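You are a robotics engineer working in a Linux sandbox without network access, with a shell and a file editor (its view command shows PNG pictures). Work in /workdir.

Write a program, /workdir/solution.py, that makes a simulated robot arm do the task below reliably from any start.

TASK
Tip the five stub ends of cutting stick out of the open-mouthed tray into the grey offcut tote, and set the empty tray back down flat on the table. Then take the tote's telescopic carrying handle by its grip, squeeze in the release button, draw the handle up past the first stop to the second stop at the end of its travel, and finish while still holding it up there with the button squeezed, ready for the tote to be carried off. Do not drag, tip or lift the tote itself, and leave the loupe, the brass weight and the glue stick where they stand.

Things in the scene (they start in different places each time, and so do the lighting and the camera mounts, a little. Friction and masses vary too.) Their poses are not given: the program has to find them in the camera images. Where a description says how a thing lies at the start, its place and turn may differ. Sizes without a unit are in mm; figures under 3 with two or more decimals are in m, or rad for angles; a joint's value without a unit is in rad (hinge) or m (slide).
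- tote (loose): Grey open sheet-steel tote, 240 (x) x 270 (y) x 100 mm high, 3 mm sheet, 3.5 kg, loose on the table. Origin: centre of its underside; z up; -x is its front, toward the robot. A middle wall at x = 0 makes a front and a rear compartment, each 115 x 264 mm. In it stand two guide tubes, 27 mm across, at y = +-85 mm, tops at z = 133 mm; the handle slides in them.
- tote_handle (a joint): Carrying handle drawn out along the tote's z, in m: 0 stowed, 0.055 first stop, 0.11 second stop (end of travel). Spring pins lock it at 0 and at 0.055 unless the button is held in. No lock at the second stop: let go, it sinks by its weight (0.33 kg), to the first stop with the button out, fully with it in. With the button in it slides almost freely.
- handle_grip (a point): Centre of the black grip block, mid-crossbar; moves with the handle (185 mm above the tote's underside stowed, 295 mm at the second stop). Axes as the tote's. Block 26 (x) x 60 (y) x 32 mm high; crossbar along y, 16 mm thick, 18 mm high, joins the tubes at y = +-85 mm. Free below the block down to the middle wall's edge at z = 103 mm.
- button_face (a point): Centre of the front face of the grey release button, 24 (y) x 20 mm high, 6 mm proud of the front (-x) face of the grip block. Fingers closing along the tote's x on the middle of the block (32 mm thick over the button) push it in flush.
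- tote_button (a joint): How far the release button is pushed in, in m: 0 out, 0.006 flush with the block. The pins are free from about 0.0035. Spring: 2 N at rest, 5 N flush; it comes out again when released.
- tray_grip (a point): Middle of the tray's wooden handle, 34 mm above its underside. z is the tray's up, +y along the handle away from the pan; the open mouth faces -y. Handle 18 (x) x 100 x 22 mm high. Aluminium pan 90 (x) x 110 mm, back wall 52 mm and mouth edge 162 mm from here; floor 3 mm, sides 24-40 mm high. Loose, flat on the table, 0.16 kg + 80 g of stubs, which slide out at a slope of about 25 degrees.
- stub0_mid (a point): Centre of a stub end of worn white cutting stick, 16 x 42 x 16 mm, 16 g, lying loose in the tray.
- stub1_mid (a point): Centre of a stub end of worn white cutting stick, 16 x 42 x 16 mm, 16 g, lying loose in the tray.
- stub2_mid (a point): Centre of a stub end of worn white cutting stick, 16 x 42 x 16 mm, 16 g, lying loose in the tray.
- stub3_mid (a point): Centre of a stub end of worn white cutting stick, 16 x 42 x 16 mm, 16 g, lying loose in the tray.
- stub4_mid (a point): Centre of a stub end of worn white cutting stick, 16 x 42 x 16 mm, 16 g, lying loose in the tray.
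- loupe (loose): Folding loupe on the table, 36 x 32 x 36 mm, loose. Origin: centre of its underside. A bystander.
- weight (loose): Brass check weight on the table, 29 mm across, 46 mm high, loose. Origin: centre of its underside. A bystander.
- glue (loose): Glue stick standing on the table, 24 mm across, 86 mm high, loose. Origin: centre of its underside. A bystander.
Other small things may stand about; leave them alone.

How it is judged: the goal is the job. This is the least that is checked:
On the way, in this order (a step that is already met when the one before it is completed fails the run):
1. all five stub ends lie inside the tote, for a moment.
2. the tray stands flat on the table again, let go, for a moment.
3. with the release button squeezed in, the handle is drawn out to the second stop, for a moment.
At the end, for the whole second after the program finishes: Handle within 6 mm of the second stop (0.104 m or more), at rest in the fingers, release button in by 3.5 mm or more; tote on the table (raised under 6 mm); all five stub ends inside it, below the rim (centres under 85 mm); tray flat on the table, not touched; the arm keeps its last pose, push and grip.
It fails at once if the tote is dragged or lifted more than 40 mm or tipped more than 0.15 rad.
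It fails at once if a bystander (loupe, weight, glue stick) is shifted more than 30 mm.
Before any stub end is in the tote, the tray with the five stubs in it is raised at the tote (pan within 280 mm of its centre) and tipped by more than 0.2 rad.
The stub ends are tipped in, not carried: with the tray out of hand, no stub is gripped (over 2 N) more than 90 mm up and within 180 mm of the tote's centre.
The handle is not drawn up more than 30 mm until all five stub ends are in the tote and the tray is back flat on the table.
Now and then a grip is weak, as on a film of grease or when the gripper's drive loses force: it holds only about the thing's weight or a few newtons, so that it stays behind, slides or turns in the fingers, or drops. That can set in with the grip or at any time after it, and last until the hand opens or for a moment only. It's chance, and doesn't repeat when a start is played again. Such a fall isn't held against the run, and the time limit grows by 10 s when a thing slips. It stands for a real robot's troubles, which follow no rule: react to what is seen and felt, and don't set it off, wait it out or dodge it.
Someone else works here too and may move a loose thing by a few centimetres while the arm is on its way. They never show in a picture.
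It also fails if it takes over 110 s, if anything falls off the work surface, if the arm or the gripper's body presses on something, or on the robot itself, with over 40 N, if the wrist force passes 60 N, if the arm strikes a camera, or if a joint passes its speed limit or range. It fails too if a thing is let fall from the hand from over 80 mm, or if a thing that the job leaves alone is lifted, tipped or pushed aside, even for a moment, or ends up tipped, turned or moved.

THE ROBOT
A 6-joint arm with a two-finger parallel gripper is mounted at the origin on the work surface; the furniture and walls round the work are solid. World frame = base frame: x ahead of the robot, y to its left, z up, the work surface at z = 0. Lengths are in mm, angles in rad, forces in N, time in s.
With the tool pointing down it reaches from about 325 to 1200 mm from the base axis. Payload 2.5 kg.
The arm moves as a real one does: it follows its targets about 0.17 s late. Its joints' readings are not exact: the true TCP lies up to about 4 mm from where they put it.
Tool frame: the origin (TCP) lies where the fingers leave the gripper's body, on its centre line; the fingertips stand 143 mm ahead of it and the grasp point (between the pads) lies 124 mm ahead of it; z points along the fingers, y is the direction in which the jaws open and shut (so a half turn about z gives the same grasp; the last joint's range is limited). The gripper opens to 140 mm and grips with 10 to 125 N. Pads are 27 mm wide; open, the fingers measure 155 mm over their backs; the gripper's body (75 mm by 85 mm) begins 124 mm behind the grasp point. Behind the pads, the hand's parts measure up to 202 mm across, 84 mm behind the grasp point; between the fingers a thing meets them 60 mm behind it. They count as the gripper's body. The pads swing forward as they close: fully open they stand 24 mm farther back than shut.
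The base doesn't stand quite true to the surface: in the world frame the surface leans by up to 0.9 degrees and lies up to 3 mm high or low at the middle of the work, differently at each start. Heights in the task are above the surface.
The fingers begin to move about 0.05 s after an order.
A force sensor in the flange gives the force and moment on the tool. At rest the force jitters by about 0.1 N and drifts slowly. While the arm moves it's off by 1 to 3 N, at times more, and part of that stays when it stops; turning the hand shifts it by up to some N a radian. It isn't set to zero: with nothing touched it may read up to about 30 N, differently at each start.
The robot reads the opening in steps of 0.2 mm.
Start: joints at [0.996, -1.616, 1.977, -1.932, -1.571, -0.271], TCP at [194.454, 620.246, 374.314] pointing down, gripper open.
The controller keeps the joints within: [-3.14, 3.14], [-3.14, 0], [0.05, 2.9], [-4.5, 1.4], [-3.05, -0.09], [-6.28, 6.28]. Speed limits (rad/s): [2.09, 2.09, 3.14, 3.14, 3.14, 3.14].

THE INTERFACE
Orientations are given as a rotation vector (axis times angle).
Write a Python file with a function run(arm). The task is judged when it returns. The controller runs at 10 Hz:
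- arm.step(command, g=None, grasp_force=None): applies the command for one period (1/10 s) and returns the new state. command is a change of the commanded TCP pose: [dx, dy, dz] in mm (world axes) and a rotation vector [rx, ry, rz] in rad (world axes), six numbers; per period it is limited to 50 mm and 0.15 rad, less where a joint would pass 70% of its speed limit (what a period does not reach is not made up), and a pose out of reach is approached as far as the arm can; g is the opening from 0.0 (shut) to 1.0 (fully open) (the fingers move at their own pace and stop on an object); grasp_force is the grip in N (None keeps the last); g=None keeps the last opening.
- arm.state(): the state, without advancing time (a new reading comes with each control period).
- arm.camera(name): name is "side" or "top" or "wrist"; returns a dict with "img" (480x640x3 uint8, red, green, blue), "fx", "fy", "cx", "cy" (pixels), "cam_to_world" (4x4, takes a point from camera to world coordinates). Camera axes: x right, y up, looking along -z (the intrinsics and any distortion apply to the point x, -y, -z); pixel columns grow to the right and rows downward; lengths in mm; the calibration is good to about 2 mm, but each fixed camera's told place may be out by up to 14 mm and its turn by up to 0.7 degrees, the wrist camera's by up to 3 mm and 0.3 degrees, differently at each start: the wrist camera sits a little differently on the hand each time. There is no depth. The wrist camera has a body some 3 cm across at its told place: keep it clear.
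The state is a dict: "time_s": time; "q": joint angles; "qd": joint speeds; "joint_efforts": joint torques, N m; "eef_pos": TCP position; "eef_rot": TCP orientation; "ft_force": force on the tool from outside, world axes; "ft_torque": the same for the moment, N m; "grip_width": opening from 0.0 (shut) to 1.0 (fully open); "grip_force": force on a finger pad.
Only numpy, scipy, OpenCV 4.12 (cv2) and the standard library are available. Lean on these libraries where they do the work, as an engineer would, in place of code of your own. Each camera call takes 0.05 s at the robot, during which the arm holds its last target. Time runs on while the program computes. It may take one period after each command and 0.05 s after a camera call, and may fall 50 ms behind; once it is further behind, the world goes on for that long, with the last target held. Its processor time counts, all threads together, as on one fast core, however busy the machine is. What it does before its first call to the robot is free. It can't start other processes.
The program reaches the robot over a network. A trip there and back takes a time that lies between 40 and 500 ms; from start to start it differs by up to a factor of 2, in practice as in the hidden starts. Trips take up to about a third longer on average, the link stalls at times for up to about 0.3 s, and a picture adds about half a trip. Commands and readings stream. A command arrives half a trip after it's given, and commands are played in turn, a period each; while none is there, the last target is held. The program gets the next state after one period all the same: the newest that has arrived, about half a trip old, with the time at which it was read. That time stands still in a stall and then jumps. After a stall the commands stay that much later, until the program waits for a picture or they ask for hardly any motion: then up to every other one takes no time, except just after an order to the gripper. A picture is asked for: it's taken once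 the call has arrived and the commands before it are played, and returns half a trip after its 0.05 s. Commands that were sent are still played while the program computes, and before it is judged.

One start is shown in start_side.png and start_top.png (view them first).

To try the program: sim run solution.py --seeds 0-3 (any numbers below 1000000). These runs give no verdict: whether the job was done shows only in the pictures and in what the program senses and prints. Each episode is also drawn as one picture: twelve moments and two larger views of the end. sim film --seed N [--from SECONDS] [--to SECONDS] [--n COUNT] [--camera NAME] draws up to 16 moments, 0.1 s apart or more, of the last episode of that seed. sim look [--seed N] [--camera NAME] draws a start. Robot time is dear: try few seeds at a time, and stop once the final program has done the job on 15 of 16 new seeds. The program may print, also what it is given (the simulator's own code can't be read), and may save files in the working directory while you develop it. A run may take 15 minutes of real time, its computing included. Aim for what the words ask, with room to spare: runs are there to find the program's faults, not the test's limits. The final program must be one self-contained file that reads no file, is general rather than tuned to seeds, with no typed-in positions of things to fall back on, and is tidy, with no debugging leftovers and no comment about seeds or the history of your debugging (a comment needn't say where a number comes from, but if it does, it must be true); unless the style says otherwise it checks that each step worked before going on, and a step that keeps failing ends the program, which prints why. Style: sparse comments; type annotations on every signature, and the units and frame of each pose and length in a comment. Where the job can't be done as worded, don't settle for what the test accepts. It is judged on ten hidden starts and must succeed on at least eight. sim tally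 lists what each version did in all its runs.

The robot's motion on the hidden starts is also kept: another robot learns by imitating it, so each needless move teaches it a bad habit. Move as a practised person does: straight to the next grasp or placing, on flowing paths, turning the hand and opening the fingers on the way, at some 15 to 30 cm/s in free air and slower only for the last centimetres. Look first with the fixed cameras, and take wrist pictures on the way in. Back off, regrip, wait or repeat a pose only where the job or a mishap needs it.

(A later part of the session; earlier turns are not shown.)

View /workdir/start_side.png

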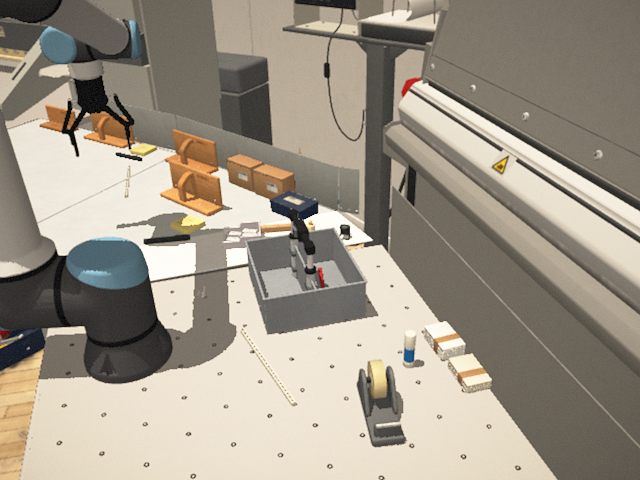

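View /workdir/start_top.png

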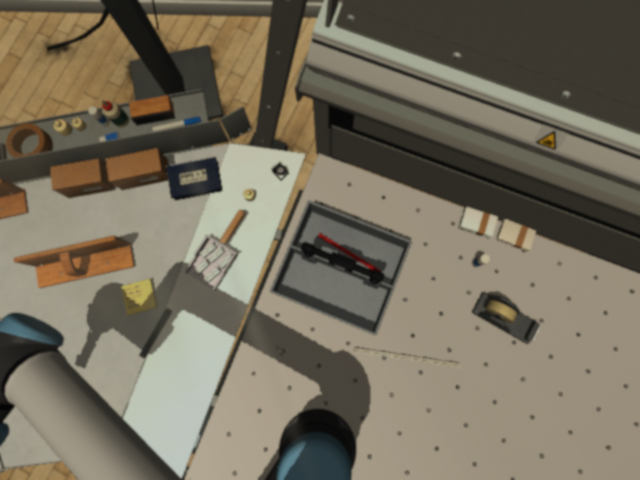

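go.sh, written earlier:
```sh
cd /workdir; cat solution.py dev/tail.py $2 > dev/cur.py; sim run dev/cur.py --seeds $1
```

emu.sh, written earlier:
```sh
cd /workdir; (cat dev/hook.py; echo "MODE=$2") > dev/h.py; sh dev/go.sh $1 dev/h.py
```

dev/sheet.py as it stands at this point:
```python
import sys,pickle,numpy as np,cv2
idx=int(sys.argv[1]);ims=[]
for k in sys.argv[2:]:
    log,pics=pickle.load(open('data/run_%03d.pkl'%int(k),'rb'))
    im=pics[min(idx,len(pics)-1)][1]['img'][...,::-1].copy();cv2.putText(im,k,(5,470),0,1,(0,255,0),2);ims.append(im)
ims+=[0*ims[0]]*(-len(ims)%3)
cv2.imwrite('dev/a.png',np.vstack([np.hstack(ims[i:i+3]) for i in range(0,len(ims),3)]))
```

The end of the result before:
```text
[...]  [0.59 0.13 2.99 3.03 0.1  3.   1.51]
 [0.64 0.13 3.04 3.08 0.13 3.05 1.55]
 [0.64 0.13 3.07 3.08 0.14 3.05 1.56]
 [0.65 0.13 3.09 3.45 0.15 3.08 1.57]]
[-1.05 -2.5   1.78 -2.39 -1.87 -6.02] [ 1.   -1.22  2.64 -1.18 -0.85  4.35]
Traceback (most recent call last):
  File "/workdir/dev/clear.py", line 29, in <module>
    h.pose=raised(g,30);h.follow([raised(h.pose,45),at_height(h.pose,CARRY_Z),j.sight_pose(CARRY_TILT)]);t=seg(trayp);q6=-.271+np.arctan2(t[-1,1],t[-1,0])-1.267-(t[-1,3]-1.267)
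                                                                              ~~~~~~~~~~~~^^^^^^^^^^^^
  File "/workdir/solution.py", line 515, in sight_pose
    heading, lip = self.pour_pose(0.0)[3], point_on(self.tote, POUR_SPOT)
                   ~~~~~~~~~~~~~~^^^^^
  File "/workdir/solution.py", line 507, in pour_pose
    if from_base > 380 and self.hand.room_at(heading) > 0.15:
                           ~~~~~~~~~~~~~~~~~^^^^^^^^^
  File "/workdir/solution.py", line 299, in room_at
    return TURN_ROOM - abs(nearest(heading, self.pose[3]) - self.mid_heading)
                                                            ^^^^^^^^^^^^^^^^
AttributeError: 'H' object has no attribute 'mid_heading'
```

```bash
cd /workdir; sh dev/emu.sh 3 "('close',2,15,999,29)"; sh dev/emu.sh 6 "('close',2,19,2,29)"; sh dev/go.sh 9 dev/moved.py; cat solution.py; awk 'length>120' solution.py
```

```text
seed 3: ran (30.99 s, 0.37 s of it while the program computed)
  peaks (forces smoothed over 0.04 s; joint_speed as a share of its limit): {'wrist_N': 14.81, 'joint_speed': 0.48}
  printed:
    HOOK weak
    The handle is not held at the second stop; gripping it again.
    Done: tray emptied and set down, handle held at the second stop.
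    saved 31
seed 3 drawn, picture: /workdir/pics/film_35_3.png
1 run
seed 6: ran (26.81 s, 0.25 s of it while the program computed)
  peaks (forces smoothed over 0.04 s; joint_speed as a share of its limit): {'wrist_N': 9.84, 'joint_speed': 0.48}
  printed:
    HOOK weak
    Done: tray emptied and set down, handle held at the second stop.
    saved 32
seed 6 drawn, picture: /workdir/pics/film_36_6.png
1 run
seed 9: ran (25.58 s, 0.3 s of it while the program computed)
  peaks (forces smoothed over 0.04 s; joint_speed as a share of its limit): {'wrist_N': 13.23, 'joint_speed': 0.53}
  printed:
    Done: tray emptied and set down, handle held at the second stop.
    saved 33
seed 9 drawn, picture: /workdir/pics/film_37_9.png
1 run
"""Tip the stub ends from the tray into the tote, put the tray back and draw the tote's handle up.

Lengths are in mm, angles in rad, forces in N; the frame is the world's unless a comment names another.
A thing's pose is (x, y, z, yaw): a point of its underside and the turn of its own frame about z.
A hand pose is (x, y, z, heading, tilt): the grasp point, the heading of the tool's x axis (the wrist
camera's side), and the angle by which that axis dips below the horizontal.
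"""
import copy
from collections.abc import Sequence
from typing import Any

import cv2
import numpy as np
from scipy.interpolate import BSpline
from scipy.spatial.transform import Rotation

cv2.setNumThreads(1)
Array = np.ndarray

PERIOD = 0.1            # s
SPEED = 260.0           # mm/s in free air
TURN_RATE = 1.3         # rad/s of heading
TILT_RATE = 0.9         # rad/s of tilt
TURN_ROOM = 5.2         # rad of heading each way, which keeps the last joint in range when pouring
FULL_OPENING = 140.0    # mm
GRASP_POINT = 124.0     # mm along tool z
CARRY_Z = 250.0         # mm, grasp point; a level tray then clears the stowed handle
ARM_STIFFNESS = 11.0    # N/mm, vertical
TILT = np.array([0.0, 0.0, 0.0, 0.0, 1.0])  # change of hand pose for 1 rad of tilt
TRIES = 4

TRAY_HOLD = np.array([0.0, -20.0, 34.0])    # mm, tray frame: where the pads hold the handle
MOUTH = np.array([142.0, 0.0, 34.0])        # mm from the grasp point, tool axes: lip of the held tray
POUR_SPOT = np.array([-72.0, 30.0, 114.0])  # mm, tote frame: the lip while pouring
POUR_TILT = 0.73        # rad
CARRY_TILT = -0.3       # rad, mouth up
SIGHT_SETBACK = 135.0   # mm from the pour spot back to the grasp point, when sighting the tote
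LIGHT_HOLD = 17.6       # mm of opening at which the tray's handle can pivot between the pads
RIM = (124.0, 139.0)    # mm, tote frame: half sizes over the rolled rim
BLOCK_Z = 185.0         # mm, tote frame: centre of the stowed grip block
FIRST_STOP = 55.0       # mm of handle travel
SECOND_STOP = 110.0     # mm of handle travel

LIGHT, WARM = 0, 1      # picture channels: log brightness, log of red over blue


class Failure(Exception):
    """A step of the job that cannot be completed."""


# ---------------------------------------------------------------- geometry

def attitude(pose: Array) -> Rotation:
    """Tool orientation at a hand pose."""
    return Rotation.from_euler("ZYX", [pose[3], pose[4], np.pi])


def point_on(thing: Array, point: Sequence[float]) -> Array:
    """World position of a point given in a thing's frame (mm)."""
    return thing[:3] + Rotation.from_euler("z", thing[3]).apply(point)


def nearest(angle: float, to: float, period: float = 2 * np.pi) -> float:
    return angle + period * round((to - angle) / period)


def at_height(pose: Array, z: float) -> Array:
    return np.r_[pose[:2], z, pose[3:]]


def raised(pose: Array, dz: float) -> Array:
    return at_height(pose, pose[2] + dz)


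def lattice(*axes: Sequence[float]) -> Array:
    return np.stack(np.meshgrid(*axes), -1).reshape(-1, len(axes))


# ---------------------------------------------------------------- vision

class View:
    """One picture with its camera pose (rot, pos: camera to world, mm)."""

    def __init__(self, shot: dict[str, Any]) -> None:
        self.optics = np.array([[shot["fx"], 0, -shot["cx"]], [0, -shot["fy"], -shot["cy"]], [0, 0, -1]])
        self.rot = np.array(shot["cam_to_world"])[:3, :3]
        self.pos = np.array(shot["cam_to_world"])[:3, 3]
        rgb = cv2.GaussianBlur(shot["img"].astype(np.float32), (0, 0), 0.6) + 10
        self.channels = (cv2.log(cv2.cvtColor(rgb, cv2.COLOR_RGB2GRAY)), cv2.log(rgb[..., 0] / rgb[..., 2]))
        self._slopes: dict[tuple[int, float], Array] = {}

    def without(self, hidden: Array) -> "View":
        """The same picture with no edges where the mask is set."""
        masked = copy.copy(self)
        masked._slopes = {(LIGHT, blur): self.slopes(LIGHT, blur) * (hidden == 0)[..., None] for blur in (1.0, 2.0, 3.0)}
        return masked

    def project(self, x: Array, y: Array, z: Array | float) -> tuple[Array, Array]:
        """Pixel columns and rows of world points (mm)."""
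        m = self.optics @ self.rot.T
        m = np.c_[m, -m @ self.pos].astype(np.float32)
        u, v, w = (r[0] * x + r[1] * y + (r[2] * z + r[3]) for r in m)
        return (u / w).astype(np.float32, copy=False), (v / w).astype(np.float32, copy=False)

    def sample(self, channel: int, x: Array, y: Array, z: Array | float) -> Array:
        """A channel's values at a 2-D array of world points (mm)."""
        return cv2.remap(self.channels[channel], *self.project(x, y, z), cv2.INTER_LINEAR,
                         borderMode=cv2.BORDER_REPLICATE)

    def slopes(self, channel: int, blur: float) -> Array:
        """Image gradient, saturated so that faint and strong edges count nearly alike."""
        if (channel, blur) not in self._slopes:
            img = cv2.GaussianBlur(self.channels[channel], (0, 0), blur)
            gx, gy = (cv2.Sobel(img, cv2.CV_32F, *order, scale=blur / 8) for order in ((1, 0), (0, 1)))
            size = cv2.magnitude(gx, gy) + 0.04
            self._slopes[channel, blur] = cv2.merge([gx / size, gy / size])
        return self._slopes[channel, blur]


class Outline:
    """Level edges of a thing that is symmetric in its own x.

    An edge is (x0, y0, x1, y1, z, channel, sign, weight), in mm in the thing's frame, for the +x half.
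    The sign is 1 where the channel is higher on the edge's left, -1 on its right, 0 where either may be.
    """

    def __init__(self, edges: Sequence[tuple], pitch: float) -> None:
        rows = []
        for x0, y0, x1, y1, z, channel, sign, weight in edges:
            length = np.hypot(x1 - x0, y1 - y0)
            tx, ty, n = (x1 - x0) / length, (y1 - y0) / length, max(2, round(length / pitch))
            for s in (np.arange(n) + 0.5) / n * length:
                rows += [(side * (x0 + s * tx), y0 + s * ty, z, side * tx, ty, channel, side * sign,
                          weight * length / n) for side in (1, -1)]
        self.rows = np.array(rows, np.float32)
        self.rows[:, 7] /= self.rows[:, 7].sum()

    def score(self, view: View, poses: Array, blur: float) -> Array:
        """How well the picture's edges match, up to 1, for each of the thing's poses."""
        px, py, pz, yaw = np.atleast_2d(poses).astype(np.float32).T[:, :, None]
        c, s = np.cos(yaw), np.sin(yaw)
        total = np.zeros(len(px))
        for channel in np.unique(self.rows[:, 5]):
            x, y, z, tx, ty, _, sign, weight = self.rows[self.rows[:, 5] == channel].T
            wx, wy, wz = px + c * x - s * y, py + s * x + c * y, pz + z
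            u, v = view.project(wx, wy, wz)
            u_on, v_on = view.project(wx + c * tx - s * ty, wy + s * tx + c * ty, wz)
            du, dv = u_on - u, v_on - v
            norm = cv2.magnitude(du, dv) + 1e-6
            slope = cv2.remap(view.slopes(int(channel), blur), u, v, cv2.INTER_LINEAR)
            across = (slope[..., 0] * dv - slope[..., 1] * du) / norm
            along = (slope[..., 0] * du + slope[..., 1] * dv) / norm
            total += (np.where(sign == 0, np.abs(across), sign * across) - np.abs(along)) @ weight
        return total

    def polish(self, view: View, pose: Array, blurs: Sequence[float], free_z: bool) -> tuple[Array, float]:
        """Pattern search from a pose, halving the step for each blur; a free height is drawn toward the table."""
        moves = lattice([0, -2, 2], [0, -2, 2], [0, -4, 4] if free_z else [0], [0, -0.02, 0.02])
        for blur in blurs:
            for _ in range(6):
                scores = self.score(view, pose + moves, blur) - free_z * 3e-4 * (pose[2] + moves[:, 2]) ** 2
                pose = pose + moves[scores.argmax()]
                if scores.argmax() == 0:
                    break
            moves = moves / 2
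        return pose, float(scores.max())

    def best_of(self, view: View, guesses: Array) -> tuple[Array, float]:
        """The best fit among rough poses, in a far view."""
        near = lattice([-5, 0, 5], [-5, 0, 5], [0], [-0.05, 0, 0.05])
        poses = (guesses[:, None] + near).reshape(-1, 4)
        scores = self.score(view, poses, 1.0).reshape(len(guesses), -1)
        starts = [guesses[i] + near[scores[i].argmax()] for i in np.argsort(-scores.max(1))[:5]]
        return max((self.polish(view, p, (1.0, 1.0), False) for p in starts), key=lambda fit: fit[1])

    def track(self, view: View, prior: Array, reach: float, turn: float, free_z: bool = True) -> tuple[Array, float]:
        """The best fit within reach (mm) and turn (rad) of a prior pose, in a close view."""
        span = np.arange(-reach, reach + 1, 6)
        poses = prior + lattice(span, span, [0], np.arange(-turn, turn + 0.01, 0.06))
        scores = np.concatenate([self.score(view, part, 3.0) for part in np.array_split(poses, len(span) * 3)])
        starts = poses[np.argsort(-scores)[:5]]
        rough = max((self.polish(view, p, (2.0, 1.0), free_z) for p in starts), key=lambda fit: fit[1])
        return self.polish(view, rough[0], (1.0,) * 4, free_z)


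def tray_outline(rim_sign: int) -> Outline:
    """The tray's handle, rolled rims and lip; rim_sign is -1 in views sharp enough to show the rims bright."""
    handle = [(9, -46, 9, 46, 41, WARM, 1, 2), (7, 50, 0, 50, 41, WARM, 1, 6), (0, -50, 7, -50, 43, WARM, 1, 6)]
    outer = [(47, -160, 47, -110, 24), (47, -104, 47, -54, 40), (44, -50.5, 14, -50.5, 40), (0, -162, 40, -162, 3)]
    inner = [(42, -160, 42, -110, 24), (42, -104, 42, -58, 40), (40, -55.7, 0, -55.7, 40)]
    return Outline(handle + [(*edge, LIGHT, 0, 0.5) for edge in outer]
                   + [(*edge, LIGHT, rim_sign, 1) for edge in inner], 12)


def box_edges(x: float, y: float, z: float, sign: int, weight: float) -> list[tuple]:
    """Outline edges of a rectangle with half sizes x and y at height z (mm); sign 1 is brighter inside."""
    return [(*ends, z, LIGHT, sign, weight) for ends in ((0, -y, x - 4, -y), (x, 4 - y, x, y - 4), (x - 4, y, 0, y))]


def tote_outline(drawn: float) -> Outline:
    """The tote's rim, foot, middle wall and handle, with the handle drawn out so far (mm)."""
    body = box_edges(*RIM, 100, 0, 1) + box_edges(118.2, 133, 100, -1, 0.8) + box_edges(120, 135, 0, 0, 0.3)
    wall = [(3, 105, 3, 130, 100, LIGHT, 1, 1.5), (3, -130, 3, -105, 100, LIGHT, 1, 1.5)]
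    bar = [(13, -26, 13, 26, 197), (8, 36, 8, 70, 190), (8, -70, 8, -45, 190), (11, 75, 11, 92, 191)]
    return Outline(body + wall + [(*edge[:4], edge[4] + drawn, LIGHT, -1, 3) for edge in bar], 20)


TRAY, FAR_TRAY = tray_outline(-1), tray_outline(0)
TOTE = {drawn: tote_outline(drawn) for drawn in (0.0, FIRST_STOP)}


def rectangles(view: View, channel: int, sign: int, size: tuple[float, float], z: float, turn_step: float) -> Array:
    """Rough poses of rectangles (size in x and y, mm) at height z whose inside is higher in sign * channel."""
    cell, middle = 5.0, np.array([550.0, 50.0])     # mm: the grid that covers the arm's reach ahead
    axis = np.arange(-560, 561, cell, dtype=np.float32)
    a, b = np.meshgrid(axis, axis)
    half_x, half_y = (round(side / 2 / cell) for side in size)
    found = []
    for yaw in np.arange(-np.pi / 2, np.pi / 2, turn_step):
        c, s = np.float32(np.cos(yaw)), np.float32(np.sin(yaw))
        x, y = np.float32(middle[0]) + c * a - s * b, np.float32(middle[1]) + s * a + c * b
        plan = sign * view.sample(channel, x, y, z)
        gx, gy = (np.tanh(cv2.Sobel(plan, cv2.CV_32F, *order)) for order in ((1, 0), (0, 1)))
        gx, gy = cv2.blur(gx, (1, 2 * half_y - 1)), cv2.blur(gy, (2 * half_x - 1, 1))
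        match = (np.roll(gx, half_x, 1) - np.roll(gx, -half_x, 1) + np.roll(gy, half_y, 0) - np.roll(gy, -half_y, 0))
        peaks = np.flatnonzero((match == cv2.dilate(match, np.ones((7, 7), np.uint8))) & (match > 0.5))
        found += [(match.flat[i], x.flat[i], y.flat[i], 0.0, yaw) for i in peaks[np.argsort(-match.flat[peaks])[:3]]]
    return np.array(sorted(found, reverse=True)[:30]).reshape(-1, 5)[:, 1:]


def find_tray(view: View) -> tuple[Array, float]:
    handles = rectangles(view, WARM, 1, (18, 100), 42, 0.13)
    return FAR_TRAY.best_of(view, np.r_[handles, handles + [0, 0, 0, np.pi]])


def find_tote(view: View) -> tuple[Array, float]:
    return TOTE[0.0].best_of(view, rectangles(view, LIGHT, -1, (2 * RIM[0], 2 * RIM[1]), 100, 0.09))


def stub_lines(view: View, tray: Array) -> float:
    """Area (mm2) of long, thin dark lines over the pan: the stubs' grooves and edges, 100 to 270 each."""
    a, b = np.meshgrid(np.arange(-33, 33, 0.5), np.arange(-152, -66, 0.5))     # mm, tray frame
    c, s = np.cos(tray[3]), np.sin(tray[3])
    plan = view.sample(LIGHT, tray[0] + c * a - s * b, tray[1] + s * a + c * b, tray[2] + 17)
    lines = cv2.morphologyEx(plan, cv2.MORPH_BLACKHAT, np.ones((5, 5), np.uint8))[3:-3, 3:-3] > 0.08
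    _, _, width, height, area = cv2.connectedComponentsWithStats(lines.astype(np.uint8))[2][1:].T
    return float(area[np.hypot(width, height) > 40].sum() * 0.25)


# ---------------------------------------------------------------- the arm

class Hand:
    """The arm, driven by hand poses."""

    def __init__(self, arm: Any) -> None:
        self.arm = arm
        self.state = arm.state()
        self.pose = np.zeros(5)     # last commanded hand pose
        self.pose = self.measured()
        self.pace = 0.0             # mm/s of the last command
        q = self.state["q"]
        self.mid_heading = self.pose[3] + q[5] - q[0]   # heading with the first and last joints at zero
        view, tool = View(arm.camera("wrist")), attitude(self.pose).as_matrix()
        self.camera_rot = tool.T @ view.rot                     # tool axes
        self.camera_pos = tool.T @ (view.pos - self.pose[:3])   # mm from the grasp point, tool axes
        self.camera_error = self.sideways_error(view)           # mm along tool y, true less told
< truncated lines 291-380 >
...    while len(widths) < 20:
            widths.append(self.width)
            if self.width > widths[0] - 3:
                free = (free + 3 * self.wrench) / 4
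            elif self.state["grip_force"] > 0.8 * force or np.ptp(widths[-5:]) < 0.5:
                break
            self.step(self.pose)
        return free

    def release(self, opening: float) -> None:
        """Let the hand settle and open the fingers (mm)."""
        self.pause(3)
        self.step(self.pose, opening)

    def look(self) -> View:
        """A wrist picture, with the camera's place corrected."""
        view = View(self.arm.camera("wrist"))
        self.state = self.arm.state()
        if np.abs(self.state["qd"]).max() < 0.015 and np.linalg.norm((self.measured() - self.pose)[:3]) > 4:
            self.pose = self.measured()     # the controller cut a command short
        view.pos = view.pos + self.camera_error * view.rot @ self.camera_rot[1]
        return view

    def as_from(self, view: View, pose: Array) -> View:
        """A wrist picture as if taken at another hand pose."""
        moved, tool = copy.copy(view), attitude(pose).as_matrix()
        moved.rot, moved.pos = tool @ self.camera_rot, pose[:3] + tool @ self.camera_pos
        return moved


# ---------------------------------------------------------------- the job

class Job:
    """The steps of the task, with the latest poses of the tray and the tote."""

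    def __init__(self, arm: Any) -> None:
        self.arm = arm
        top = View(arm.camera("top"))
        self.hand = Hand(arm)
        (self.tray, tray_score), (self.tote, tote_score) = find_tray(top), find_tote(top)
        if tray_score < 0.35 or tote_score < 0.3:
            raise Failure("the top camera does not show the tray and the tote")

    def empty_tray(self) -> None:
        """Tip the stubs into the tote and stand the tray on the table again."""
        full = 0.0
        for _ in range(TRIES):
            lines = self.approach_tray()
            full = max(full, lines)
            if lines < 0.6 * full:
                raise Failure("stub ends were spilled on the table when the tray slipped")
            if self.lift_tray():
                poured = self.pour()
                self.put_tray_back()
                if poured:
                    return
            print("The tray is not emptied yet; taking it again.")
        raise Failure("the tray could not be emptied into the tote")

    def tray_grasp(self) -> Array:
        """Hand pose on the tray's handle, with the wrist camera over the pan."""
        return self.hand.level_pose(point_on(self.tray, TRAY_HOLD), self.tray[3] - np.pi / 2)

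    def block_grasp(self, drawn: float) -> Array:
        """Hand pose on the grip block, jaws along the tote's x, with the handle drawn out so far (mm)."""
        return self.hand.level_pose(point_on(self.tote, [0, 0, BLOCK_Z + drawn]), self.tote[3] + np.pi / 2, np.pi)

    def go_over_tote(self) -> None:
        """Rise from wherever the hand is and stop above the grip block, fingers open."""
        hand, sight = self.hand, raised(self.block_grasp(0.0), 80)
        hand.follow([at_height(hand.pose, max(hand.pose[2], z)) for z in (80, sight[2] + 10)] + [sight], opening=60)

    def find_lost_tray(self) -> None:
        """Move the arm out of the top camera's way and find the tray anew."""
        self.go_over_tote()
        self.tray, score = find_tray(View(self.arm.camera("top")))
        if score < 0.42:
            raise Failure("the tray is not to be seen lying flat on the table")

    def approach_tray(self) -> float:
        """Come in above the tray's handle and fix the tray's pose; returns the stub lines in its pan (mm2)."""
        hand = self.hand
        for _ in range(2):
            sight = raised(self.tray_grasp(), 95)
            far = np.linalg.norm(sight[:2] - hand.pose[:2]) > 80
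            hand.follow([at_height(sight, CARRY_Z), sight] if far else [at_height(hand.pose, sight[2]), sight], opening=50)
            view = hand.look()
            tray, score = TRAY.track(view, at_height(self.tray, 0.0), 78, 0.3)
            if score > 0.42:
                self.tray = at_height(tray, np.clip(tray[2], -7, 7))
                return stub_lines(view, tray)
            self.find_lost_tray()
        raise Failure("the wrist camera does not show the tray")

    def lift_tray(self) -> bool:
        """Grip the tray and start it upward; if it does not come along, set it down and let go."""
        hand, grasp = self.hand, self.tray_grasp()
        if not hand.follow([raised(grasp, 75), raised(grasp, 35), grasp], 170, guard=10):
            return False
        free = hand.grip(70)
        if 12 < hand.width < 21 and self.heft(free):
            return True
        hand.follow([grasp], 100)
        hand.release(50)
        hand.pause(2)
        return False

    def heft(self, free: Array) -> bool:
        """Ease the tray off the table; True as soon as the pan's moment shows against the free hand's wrench."""
        hand = self.hand
        start, axis, felt = hand.pose, attitude(hand.pose).apply([0, -1, 0]), 0
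        for k in range(1, 20):
            hand.step(raised(start, min(5.0 * k, 35.0)))    # too low for a trailing pan to shed its stubs
            rise, moment = hand.measured()[2] - start[2], (hand.wrench - free)[3:] @ axis     # mm, N m
            felt = felt + 1 if rise > 1.5 and 0.1 < moment < 0.35 else 0
            if felt == 2:
                return True
            if rise > 25 and not felt:
                break
        return False

    def tray_in_hand(self, view: View) -> tuple[float, float]:
        """The pan's sag in the fingers (rad; inf if the tray is out of place) and its stub lines (mm2)."""
        fits = []
        shifts = lattice([0], np.arange(-9, 10, 1.5), np.arange(-9, 10, 3), [0])    # mm, tray frame
        for sag in np.arange(-0.04, 0.5, 0.04):
            held = self.hand.as_from(view, np.r_[TRAY_HOLD, -np.pi / 2, -sag])
            scores = TRAY.score(held, shifts, 1.0)
            fits.append((scores.max(), sag, shifts[scores.argmax()], held))
        score, sag, tray, held = max(fits, key=lambda fit: fit[0])
        if score < 0.3:
            return np.inf, 0.0
        return (sag if sag > 0.1 else 0.0), stub_lines(held, tray)

    def past_tray(self, view: View) -> View:
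        """A wrist picture without the held tray and the fingers."""
        held = self.hand.as_from(view, np.r_[TRAY_HOLD, -np.pi / 2, 0.0])
        hidden = np.zeros(view.channels[LIGHT].shape, np.uint8)
        pan = lattice([-51, 51], [-168, -46], [0, 40])      # mm, tray frame
        fingers = lattice([-120, 120], [-25, 60], [40, 60])
        for box in (pan, fingers):
            corners = np.stack(held.project(*box.T), -1).astype(np.int32)
            cv2.fillConvexPoly(hidden, cv2.convexHull(corners), 1)
        return view.without(hidden)

    def pour_pose(self, tilt: float) -> Array:
        """Hand pose with the tray's lip over the front compartment, as square to the front as reach allows."""
        lip = point_on(self.tote, POUR_SPOT)
        for slant in np.linspace(0.55, 1.05, 11):
            heading = self.tote[3] - slant
            from_base = np.hypot(*(lip[:2] - SIGHT_SETBACK * np.array([np.cos(heading), np.sin(heading)])))
            if from_base > 380 and self.hand.room_at(heading) > 0.15:
                break
        pose = self.hand.level_pose(lip, heading) + tilt * TILT
        pose[:3] -= attitude(pose).apply(MOUTH)
        return pose

    def sight_pose(self, tilt: float) -> Array:
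        """Hand pose at carrying height, short of the pour, from which the tote shows beside the pan."""
        heading, lip = self.pour_pose(0.0)[3], point_on(self.tote, POUR_SPOT)
        return np.r_[lip[:2] - SIGHT_SETBACK * np.array([np.cos(heading), np.sin(heading)]), CARRY_Z, heading, tilt]

    def pour(self) -> bool:
        """Carry the lifted tray to the tote and tip it; False if it slipped before, or kept a stub."""
        hand = self.hand
        path = [raised(hand.pose, 45), at_height(hand.pose, CARRY_Z)]
        for _ in range(TRIES):
            hand.follow([*path, self.sight_pose(CARRY_TILT)])
            view = hand.look()
            sag, _ = self.tray_in_hand(view)
            if sag > 0.35:
                return False
            prior = at_height(self.tote, self.tray[2])
            tote, score = TOTE[0.0].track(self.past_tray(view), prior, 78, 0.3, free_z=False)
            self.tote, path = tote, []
            if score > 0.08 and np.linalg.norm(tote[:2] - prior[:2]) < 35:
                break
        else:
            raise Failure("the wrist camera does not show the tote beside the tray")
        path = [self.sight_pose(-0.1 - sag), self.sight_pose(0.35 - sag)]
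        for tilt in (POUR_TILT, POUR_TILT + 0.2):
            hand.follow([*path, self.pour_pose(tilt) - sag * TILT], brake=0.6)
            hand.pause(3)
            new_sag, lines = self.tray_in_hand(hand.look())
            if np.isinf(new_sag):
                print("The tray slipped while tipping; stub ends may have missed the tote.")
            if lines < 70:
                return True
            path = []
        return False

    def clear_of_tote(self, tray: Array) -> Array:
        """A tray pose, moved away from the tote as far as is needed to leave a gap."""
        away = (tray - self.tote) * [1, 1, 0, 0]
        outline = np.r_[lattice([-47, 0, 47], [-162, -107, -52], [0]), lattice([0], [0, 50], [0])]  # mm, tray frame
        for _ in range(15):
            in_tote_frame = Rotation.from_euler("z", -self.tote[3]).apply(point_on(tray, outline) - self.tote[:3])
            if (np.abs(in_tote_frame[:, :2]) - RIM).max(1).min() > 15:
                break
            tray = tray + 5 * away / np.linalg.norm(away)
        return tray

    def put_tray_back(self) -> None:
        """Stand the tray where it came from, let go and see that it lies flat."""
        hand = self.hand
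        if hand.width > 10:
            self.tray = self.clear_of_tote(self.tray)
            place = self.tray_grasp()
            path = [raised(self.sight_pose(-0.1), 15), at_height(place, CARRY_Z + 10), at_height(place, CARRY_Z - 20)]
            hand.follow([raised(self.sight_pose(0.35), 5), *path] if hand.pose[4] > 0 else path)
            sag, _ = self.tray_in_hand(hand.look())
            if sag == 0:
                hand.follow([raised(place, 1)], brake=0.8, guard=15)
            elif hand.width > 10:
                print("The tray has swung down in the fingers; laying it down lip first.")
                self.lay_down(place, sag)
        if hand.width > 10:
            hand.release(50)
            tray, score = TRAY.track(hand.look(), self.tray, 30, 0.12)
            if score > 0.4 and abs(tray[2] - self.tray[2]) < 10:
                self.tray = at_height(tray, self.tray[2])
                return
        print("The tray is not where it was to be set down; looking for it.")
        self.find_lost_tray()

    def lay_down(self, place: Array, sag: float) -> None:
        """Lower a sagging tray on to its lip and draw the hand back, so that it folds flat in a light grip."""
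        hand = self.hand
        ahead = np.array([np.cos(place[3]), np.sin(place[3]), 0, 0, 0])
        if sag < 1:
            arc = [raised(place, 90), raised(place, 1)]
        else:
            arc = [raised(place, dz) + forward * ahead + tilt * TILT for forward, dz, tilt in   # mm, mm, rad
                   ((80, 135, -0.45), (55, 108, -0.45), (0, 84, -0.4), (-25, 45, -0.15), (0, 1, 0.0))]
        hand.follow(arc[:1])
        hand.step(hand.pose, LIGHT_HOLD, 10)
        hand.follow(arc[1:], 90, guard=30)

    def draw_handle(self) -> None:
        """Squeeze the grip block and draw it up to the second stop."""
        hand = self.hand
        self.go_over_tote()
        heights = [0.0]
        for _ in range(TRIES):
            view = hand.look()
            fits = {drawn: TOTE[drawn].track(view, self.tote, 66, 0.3) for drawn in heights}
            drawn = max(fits, key=lambda height: fits[height][1])
            self.tote, score = fits[drawn]
            if score < 0.28:
                raise Failure("the wrist camera does not show the tote")
            grasp = self.block_grasp(drawn)
            if hand.follow([raised(grasp, 65), raised(grasp, 30), grasp], 170, 0.5, guard=10):
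                if self.pull(SECOND_STOP - drawn, hand.grip(18)):
                    return
            print("The handle is not held at the second stop; gripping it again.")
            if hand.pose[2] > self.tote[2] + BLOCK_Z + FIRST_STOP - 15:
                heights = [0.0, FIRST_STOP]
            hand.step(hand.pose, 60)
            hand.pause(2)
            hand.follow([raised(self.block_grasp(max(heights)), 80)])
        raise Failure("the handle could not be drawn to the second stop")

    def pull(self, travel: float, free: Array) -> bool:
        """Draw the gripped handle up by the travel it has left (mm), until it bears lightly on the end stop.

        free is the wrench on the empty hand.
        """
        hand = self.hand
        start = hand.pose

        def squeezed() -> bool:
            return 22.0 < hand.width < 27.5     # mm; the block is 26 thick with the button flush

        def load() -> float:
            return free[2] - hand.wrench[2]

        def risen() -> float:
            return hand.measured()[2] - start[2]

        def rise(dz: float) -> None:
            """Go to dz (mm) above the grasp, giving way sideways so as not to drag the tote."""
            give = np.clip(0.015 * (hand.wrench - free)[:2], -0.15, 0.15)
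            hand.step(np.r_[hand.pose[:2] + give, start[2] + dz, start[3:]])

        for pose in hand.route([raised(start, travel + 1.2)], 150, 0.7):
            if not squeezed() or load() > 18:
                return False
            rise(pose[2] - start[2])
        for dz in travel + np.array([1.2, 2.2, 3.2, 4.2]):
            for _ in range(12):
                rise(dz)
                if risen() > dz - 0.7 or load() > 8:
                    break
            rise(dz)
            if load() > 7 or not squeezed():
                break
        hand.step(raised(hand.pose, -max(load() - 10, 0) / ARM_STIFFNESS))
        hand.pause(4)
        return squeezed() and load() > 5.5 and risen() > travel - 3


def run(arm: Any) -> None:
    try:
        job = Job(arm)
        job.empty_tray()
        job.draw_handle()
        print("Done: tray emptied and set down, handle held at the second stop.")
    except Failure as failure:
        print(f"Stopped: {failure}.")
        masked._slopes = {(LIGHT, blur): self.slopes(LIGHT, blur) * (hidden == 0)[..., None] for blur in (1.0, 2.0, 3.0)}
            hand.follow([at_height(sight, CARRY_Z), sight] if far else [at_height(hand.pose, sight[2]), sight], opening=50)
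```

```bash
cd /workdir; python3 - <<'E'
s=open('solution.py').read()
def rep(a,b):
    global s
    assert s.count(a)==1,a
    s=s.replace(a,b)
rep('''        masked = copy.copy(self)
        masked._slopes = {(LIGHT, blur): self.slopes(LIGHT, blur) * (hidden == 0)[..., None] for blur in (1.0, 2.0, 3.0)}
''','''        masked, shown = copy.copy(self), (hidden == 0)[..., None]
        masked._slopes = {(LIGHT, blur): self.slopes(LIGHT, blur) * shown for blur in (1.0, 2.0, 3.0)}
''')
rep('''            hand.follow([at_height(sight, CARRY_Z), sight] if far else [at_height(hand.pose, sight[2]), sight], opening=50)
''','''            hand.follow([at_height(sight, CARRY_Z) if far else at_height(hand.pose, sight[2]), sight], opening=50)
''')
rep('''        near = lattice([-5, 0, 5]''','''        if not len(guesses):
            return np.zeros(4), 0.0
        near = lattice([-5, 0, 5]''')
rep("grooves and edges, 100 to 270 each.","grooves and edges, some 200 each.")
rep("lines < 0.6 * full","lines < 0.5 * full")
rep('''            self.tote, path = tote, []
            if score > 0.08 and np.linalg.norm(tote[:2] - prior[:2]) < 35:
                break
''','''            path = []
            if score > 0.08:
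                self.tote = tote
                if np.linalg.norm(tote[:2] - prior[:2]) < 35:
                    break
''')
rep('''        self.pose = np.zeros(5)     # last commanded hand pose
        self.pose = self.measured()
''','''        self.pose = np.zeros(5)
        self.pose = self.measured()  # last commanded hand pose
''')
rep("        self.pace = 0.0             # mm/s","        self.pace = 0.0              # mm/s")
rep('''def at_height(pose: Array, z: float) -> Array:
''','''def at_height(pose: Array, z: float) -> Array:
    """A hand's or thing's pose at world height z (mm)."""
''')
rep('''def raised(pose: Array, dz: float) -> Array:
''','''def raised(pose: Array, dz: float) -> Array:
    """A hand's or thing's pose moved up by dz (mm)."""
''')
rep('''def find_tray(view: View) -> tuple[Array, float]:
''','''def find_tray(view: View) -> tuple[Array, float]:
    """The tray's pose (under the middle of its handle) and the fit's score, from a far view."""
''')
rep('''def find_tote(view: View) -> tuple[Array, float]:
''','''def find_tote(view: View) -> tuple[Array, float]:
    """The tote's pose and the fit's score, from a far view."""
''')
open('solution.py','w').write(s)
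import pickle,cv2,numpy as np
o=[]
for k in list(range(7,19))+[27,29,31,33]:
    pics=pickle.load(open('data/run_%03d.pkl'%k,'rb'))[1]
    o.append(cv2.resize(pics[6 if k<19 else -1][1]['img'][:400,60:580,::-1],None,fx=.9,fy=.9))
cv2.imwrite('dev/a.png',np.vstack([np.hstack(o[i:i+4]) for i in range(0,16,4)]))
E
sed -n 268,345p solution.py
```

View /workdir/dev/a.png

```text
        self.mid_heading = self.pose[3] + q[5] - q[0]   # heading with the first and last joints at zero
        view, tool = View(arm.camera("wrist")), attitude(self.pose).as_matrix()
        self.camera_rot = tool.T @ view.rot                     # tool axes
        self.camera_pos = tool.T @ (view.pos - self.pose[:3])   # mm from the grasp point, tool axes
        self.camera_error = self.sideways_error(view)           # mm along tool y, true less told
        self.camera_pos[1] += self.camera_error

    def sideways_error(self, view: View) -> float:
        """The wrist camera's offset along the jaws (mm), from where it shows the two open pads."""
        offsets = np.arange(-7, 7.01, 0.1)
        y, x = np.meshgrid(offsets, np.arange(-8, 11, 2.0))
        edges = []
        for side in (-1, 1):
            pad = np.stack([x, y + side * self.width / 2, np.full_like(y, -5.0)], -1)
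            light = view.sample(LIGHT, *np.moveaxis(self.pose[:3] + pad @ attitude(self.pose).as_matrix().T, -1, 0))
            darkening = np.maximum(-side * np.gradient(np.exp(light).mean(0)), 0) ** 3
            edges.append(offsets @ darkening / (darkening.sum() + 1e-12))
        return -float(np.mean(edges)) if abs(edges[1] - edges[0]) < 4 else 0.0

    def measured(self) -> Array:
        """The hand pose of the newest reading."""
        rot = Rotation.from_rotvec(self.state["eef_rot"])
        heading, tilt, _ = rot.as_euler("ZYX")
        return np.r_[self.state["eef_pos"] + rot.apply([0, 0, GRASP_POINT]), nearest(heading, self.pose[3]), tilt]

    @property
    def width(self) -> float:
        """Opening, mm."""
        return self.state["grip_width"] * FULL_OPENING

    @property
    def wrench(self) -> Array:
        """Force (N) and moment (N m) on the tool, world axes, not zeroed."""
        return np.r_[self.state["ft_force"], self.state["ft_torque"]]

    def room_at(self, heading: float) -> float:
        """How much farther (rad) the hand may be wound, from the nearest equivalent of a heading."""
        return TURN_ROOM - abs(nearest(heading, self.pose[3]) - self.mid_heading)

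    def level_pose(self, point: Array, heading: float, period: float = 2 * np.pi) -> Array:
        """Upright hand pose at a point (mm), at the equivalent heading that takes the least turn."""
        heading = nearest(heading, self.pose[3], period)
        if self.room_at(heading) < 0 and abs(heading - self.pose[3]) > 0.5:
            heading -= period * np.sign(heading - self.mid_heading)
        return np.r_[point, heading, 0.0]

    def step(self, pose: Array, opening: float | None = None, force: float | None = None) -> None:
        """Command a hand pose, and perhaps an opening (mm) and grip (N), for one period."""
        old, new = attitude(self.pose), attitude(pose)
        shift = pose[:3] - self.pose[:3] - new.apply([0, 0, GRASP_POINT]) + old.apply([0, 0, GRASP_POINT])
        self.state = self.arm.step(np.r_[shift, (new * old.inv()).as_rotvec()],
                                   None if opening is None else opening / FULL_OPENING, force)
        self.pace = np.linalg.norm(pose[:3] - self.pose[:3]) / PERIOD
        self.pose = np.array(pose)

    def route(self, points: Sequence[Array], speed: float, brake: float) -> Array:
        """One hand pose per period on a sweep to the last of the points that rounds the others off.

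        brake is the time (s) taken to slow down from full speed (mm/s).
        """
        control = np.array([self.pose, *points])
        degree = min(2, len(points))
        knots = np.r_[[0] * degree, np.linspace(0, 1, len(control) - degree + 1), [1] * degree]
        path = BSpline(knots, control, degree)(np.linspace(0, 1, 400))
        rates = np.abs(np.diff(path, axis=0)) / [speed, speed, speed, TURN_RATE, TILT_RATE]
        cost = np.linalg.norm([np.linalg.norm(rates[:, :3], axis=1), np.hypot(*rates[:, 3:].T)], 4, axis=0) + 1e-9
        done = np.cumsum(cost) - cost / 2
        share = np.minimum(np.sqrt((self.pace / speed) ** 2 + 2 * done / 0.4), np.sqrt(2 * (cost.sum() - done) / brake))
        times = np.r_[0, np.cumsum(cost / np.minimum(share, 1))]
        ticks = np.linspace(0, times[-1], int(times[-1] / PERIOD) + 2)[1:]
        return np.stack([np.interp(ticks, times, column) for column in path.T], -1)

    def follow(self, points: Sequence[Array], speed: float = SPEED, brake: float = 0.4,
               opening: float | None = None, guard: float = np.inf) -> bool:
        """Sweep through hand poses; stop and return False if pushed up by more than guard (N)."""
        free = self.wrench[2]
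        for k, pose in enumerate(self.route(points, speed, brake)):
            self.step(pose, None if k else opening)
```

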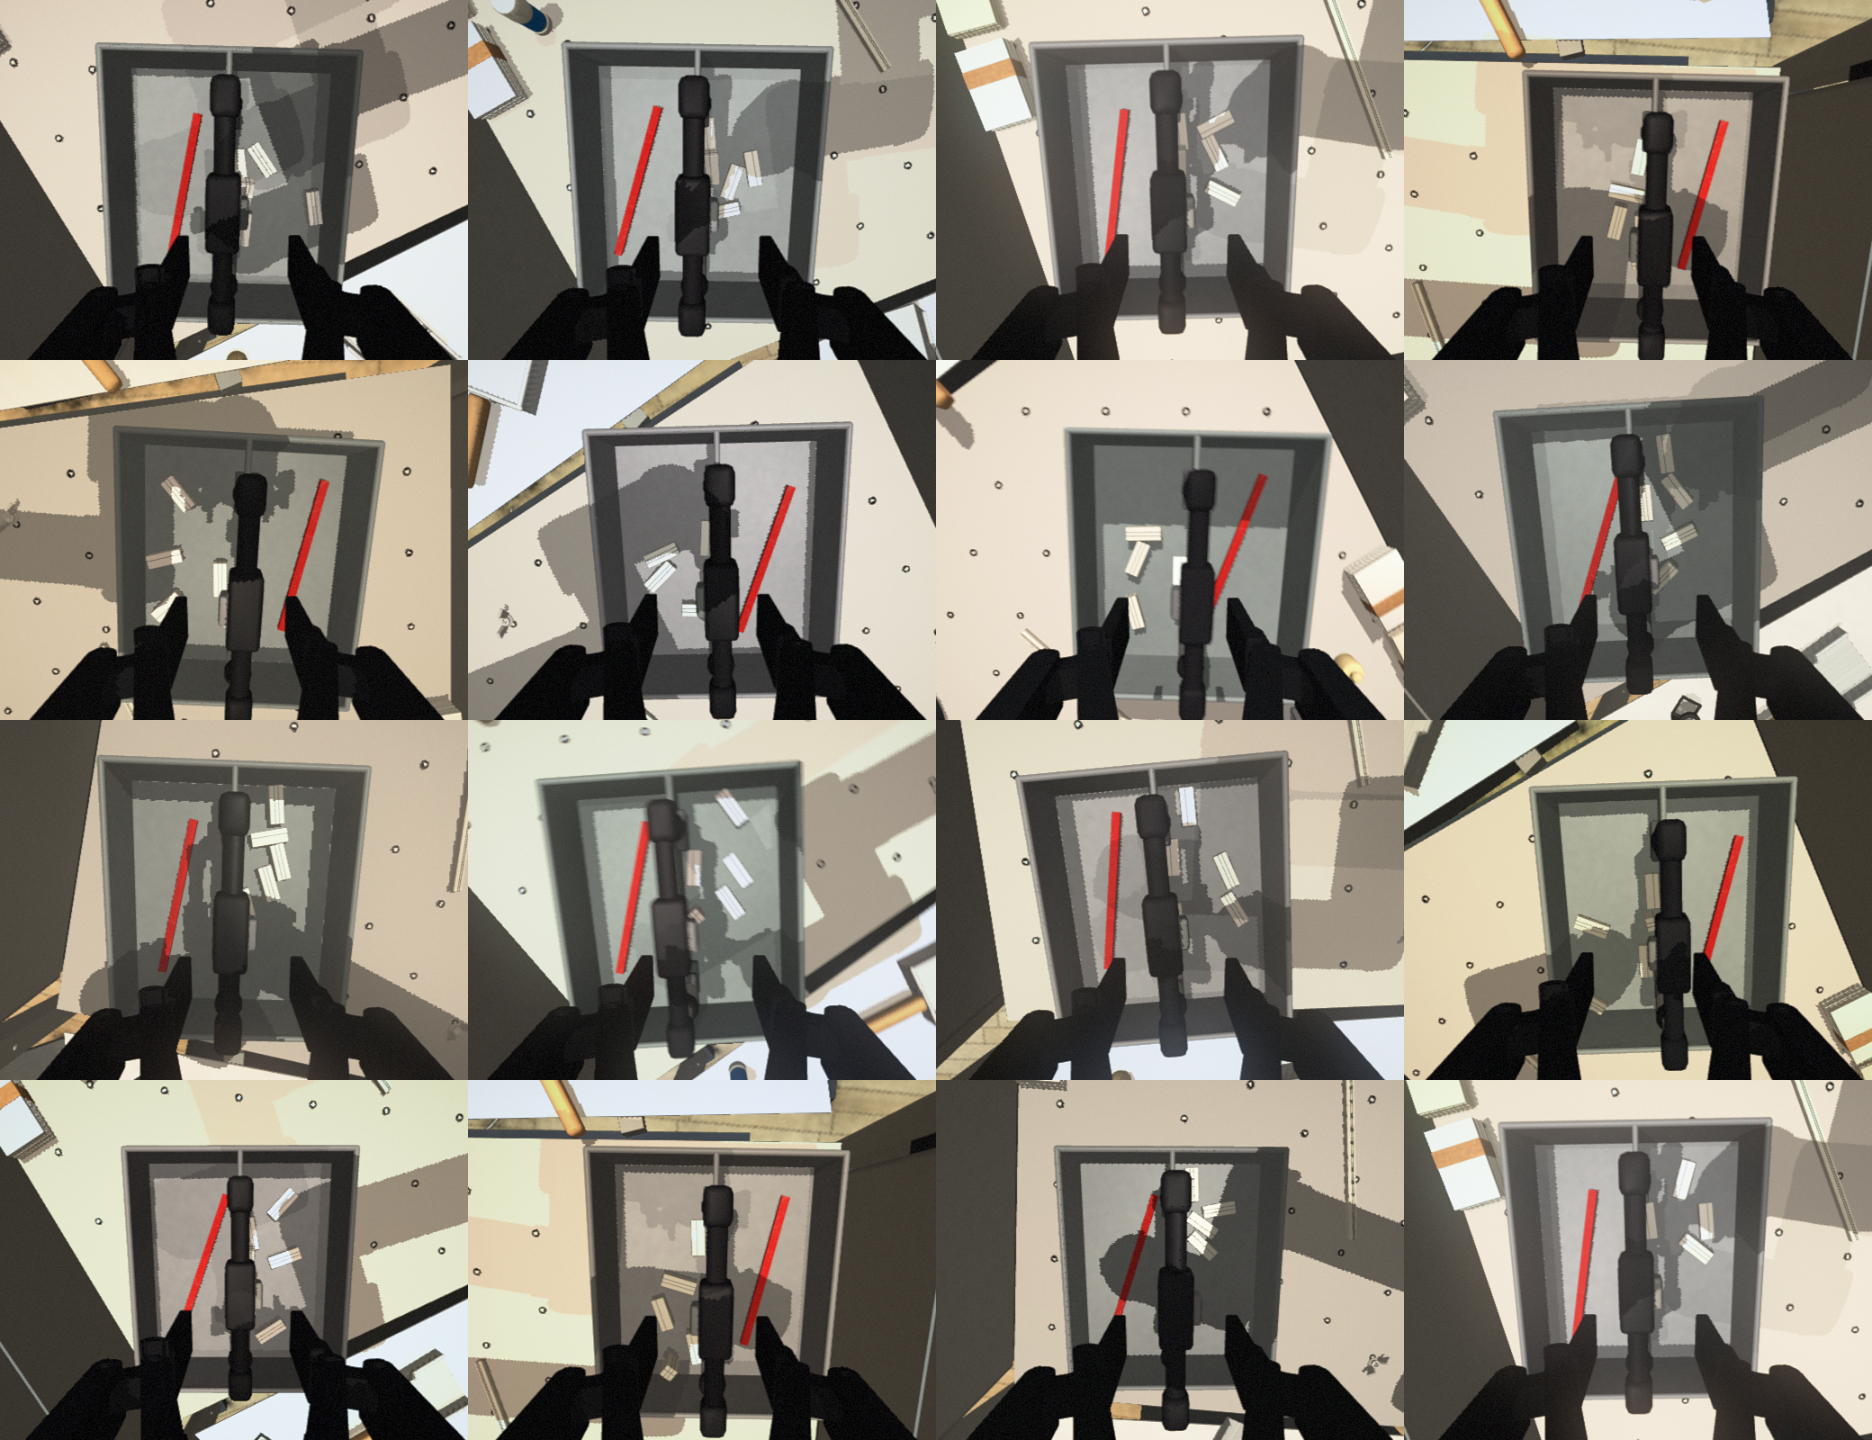

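```bash
cd /workdir; python3 - <<'E'
s=open('solution.py').read()
a="            pad = np.stack([x, y + side * self.width / 2, np.full_like(y, -5.0)], -1)\n"
assert a in s
s=s.replace(a,a[:-1]+"   # mm from the grasp point, tool axes\n")
open('solution.py','w').write(s)
E
awk 'length>120' solution.py; sim run solution.py --seeds 100-107
```

```text
            pad = np.stack([x, y + side * self.width / 2, np.full_like(y, -5.0)], -1)   # mm from the grasp point, tool axes
seed 100: ran (28.62 s, 0.19 s of it while the program computed)
  peaks (forces smoothed over 0.04 s; joint_speed as a share of its limit): {'wrist_N': 13.84, 'joint_speed': 0.46}
  printed:
    Done: tray emptied and set down, handle held at the second stop.
seed 101: ran (26.07 s, 0.18 s of it while the program computed)
  peaks (forces smoothed over 0.04 s; joint_speed as a share of its limit): {'wrist_N': 16.0, 'joint_speed': 0.38}
  printed:
    Done: tray emptied and set down, handle held at the second stop.
seed 102: ran (26.12 s, 0.17 s of it while the program computed)
  peaks (forces smoothed over 0.04 s; joint_speed as a share of its limit): {'wrist_N': 13.8, 'joint_speed': 0.46}
  printed:
    Done: tray emptied and set down, handle held at the second stop.
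seed 103: ran (23.68 s, 0.18 s of it while the program computed)
  peaks (forces smoothed over 0.04 s; joint_speed as a share of its limit): {'wrist_N': 16.5, 'joint_speed': 0.46}
  printed:
    Done: tray emptied and set down, handle held at the second stop.
seed 104: ran (23.47 s, 0.23 s of it while the program computed)
  peaks (forces smoothed over 0.04 s; joint_speed as a share of its limit): {'wrist_N': 13.27, 'joint_speed': 0.37}
  printed:
    Done: tray emptied and set down, handle held at the second stop.
seed 105: ran (24.05 s, 0.19 s of it while the program computed)
  peaks (forces smoothed over 0.04 s; joint_speed as a share of its limit): {'wrist_N': 14.61, 'joint_speed': 0.46}
  printed:
    Done: tray emptied and set down, handle held at the second stop.
seed 106: ran (26.95 s, 0.26 s of it while the program computed)
  peaks (forces smoothed over 0.04 s; joint_speed as a share of its limit): {'wrist_N': 14.2, 'joint_speed': 0.4}
  printed:
    Done: tray emptied and set down, handle held at the second stop.
seed 107: ran (28.08 s, 0.21 s of it while the program computed)
  peaks (forces smoothed over 0.04 s; joint_speed as a share of its limit): {'wrist_N': 13.45, 'joint_speed': 0.49}
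  printed:
    Done: tray emptied and set down, handle held at the second stop.
seed 100 drawn, picture: /workdir/pics/film_45_100.png
seed 101 drawn, picture: /workdir/pics/film_45_101.png
seed 102 drawn, picture: /workdir/pics/film_45_102.png
seed 103 drawn, picture: /workdir/pics/film_45_103.png
seed 104 drawn, picture: /workdir/pics/film_45_104.png
seed 105 drawn, picture: /workdir/pics/film_45_105.png
seed 106 drawn, picture: /workdir/pics/film_45_106.png
seed 107 drawn, picture: /workdir/pics/film_45_107.png
8 run
```

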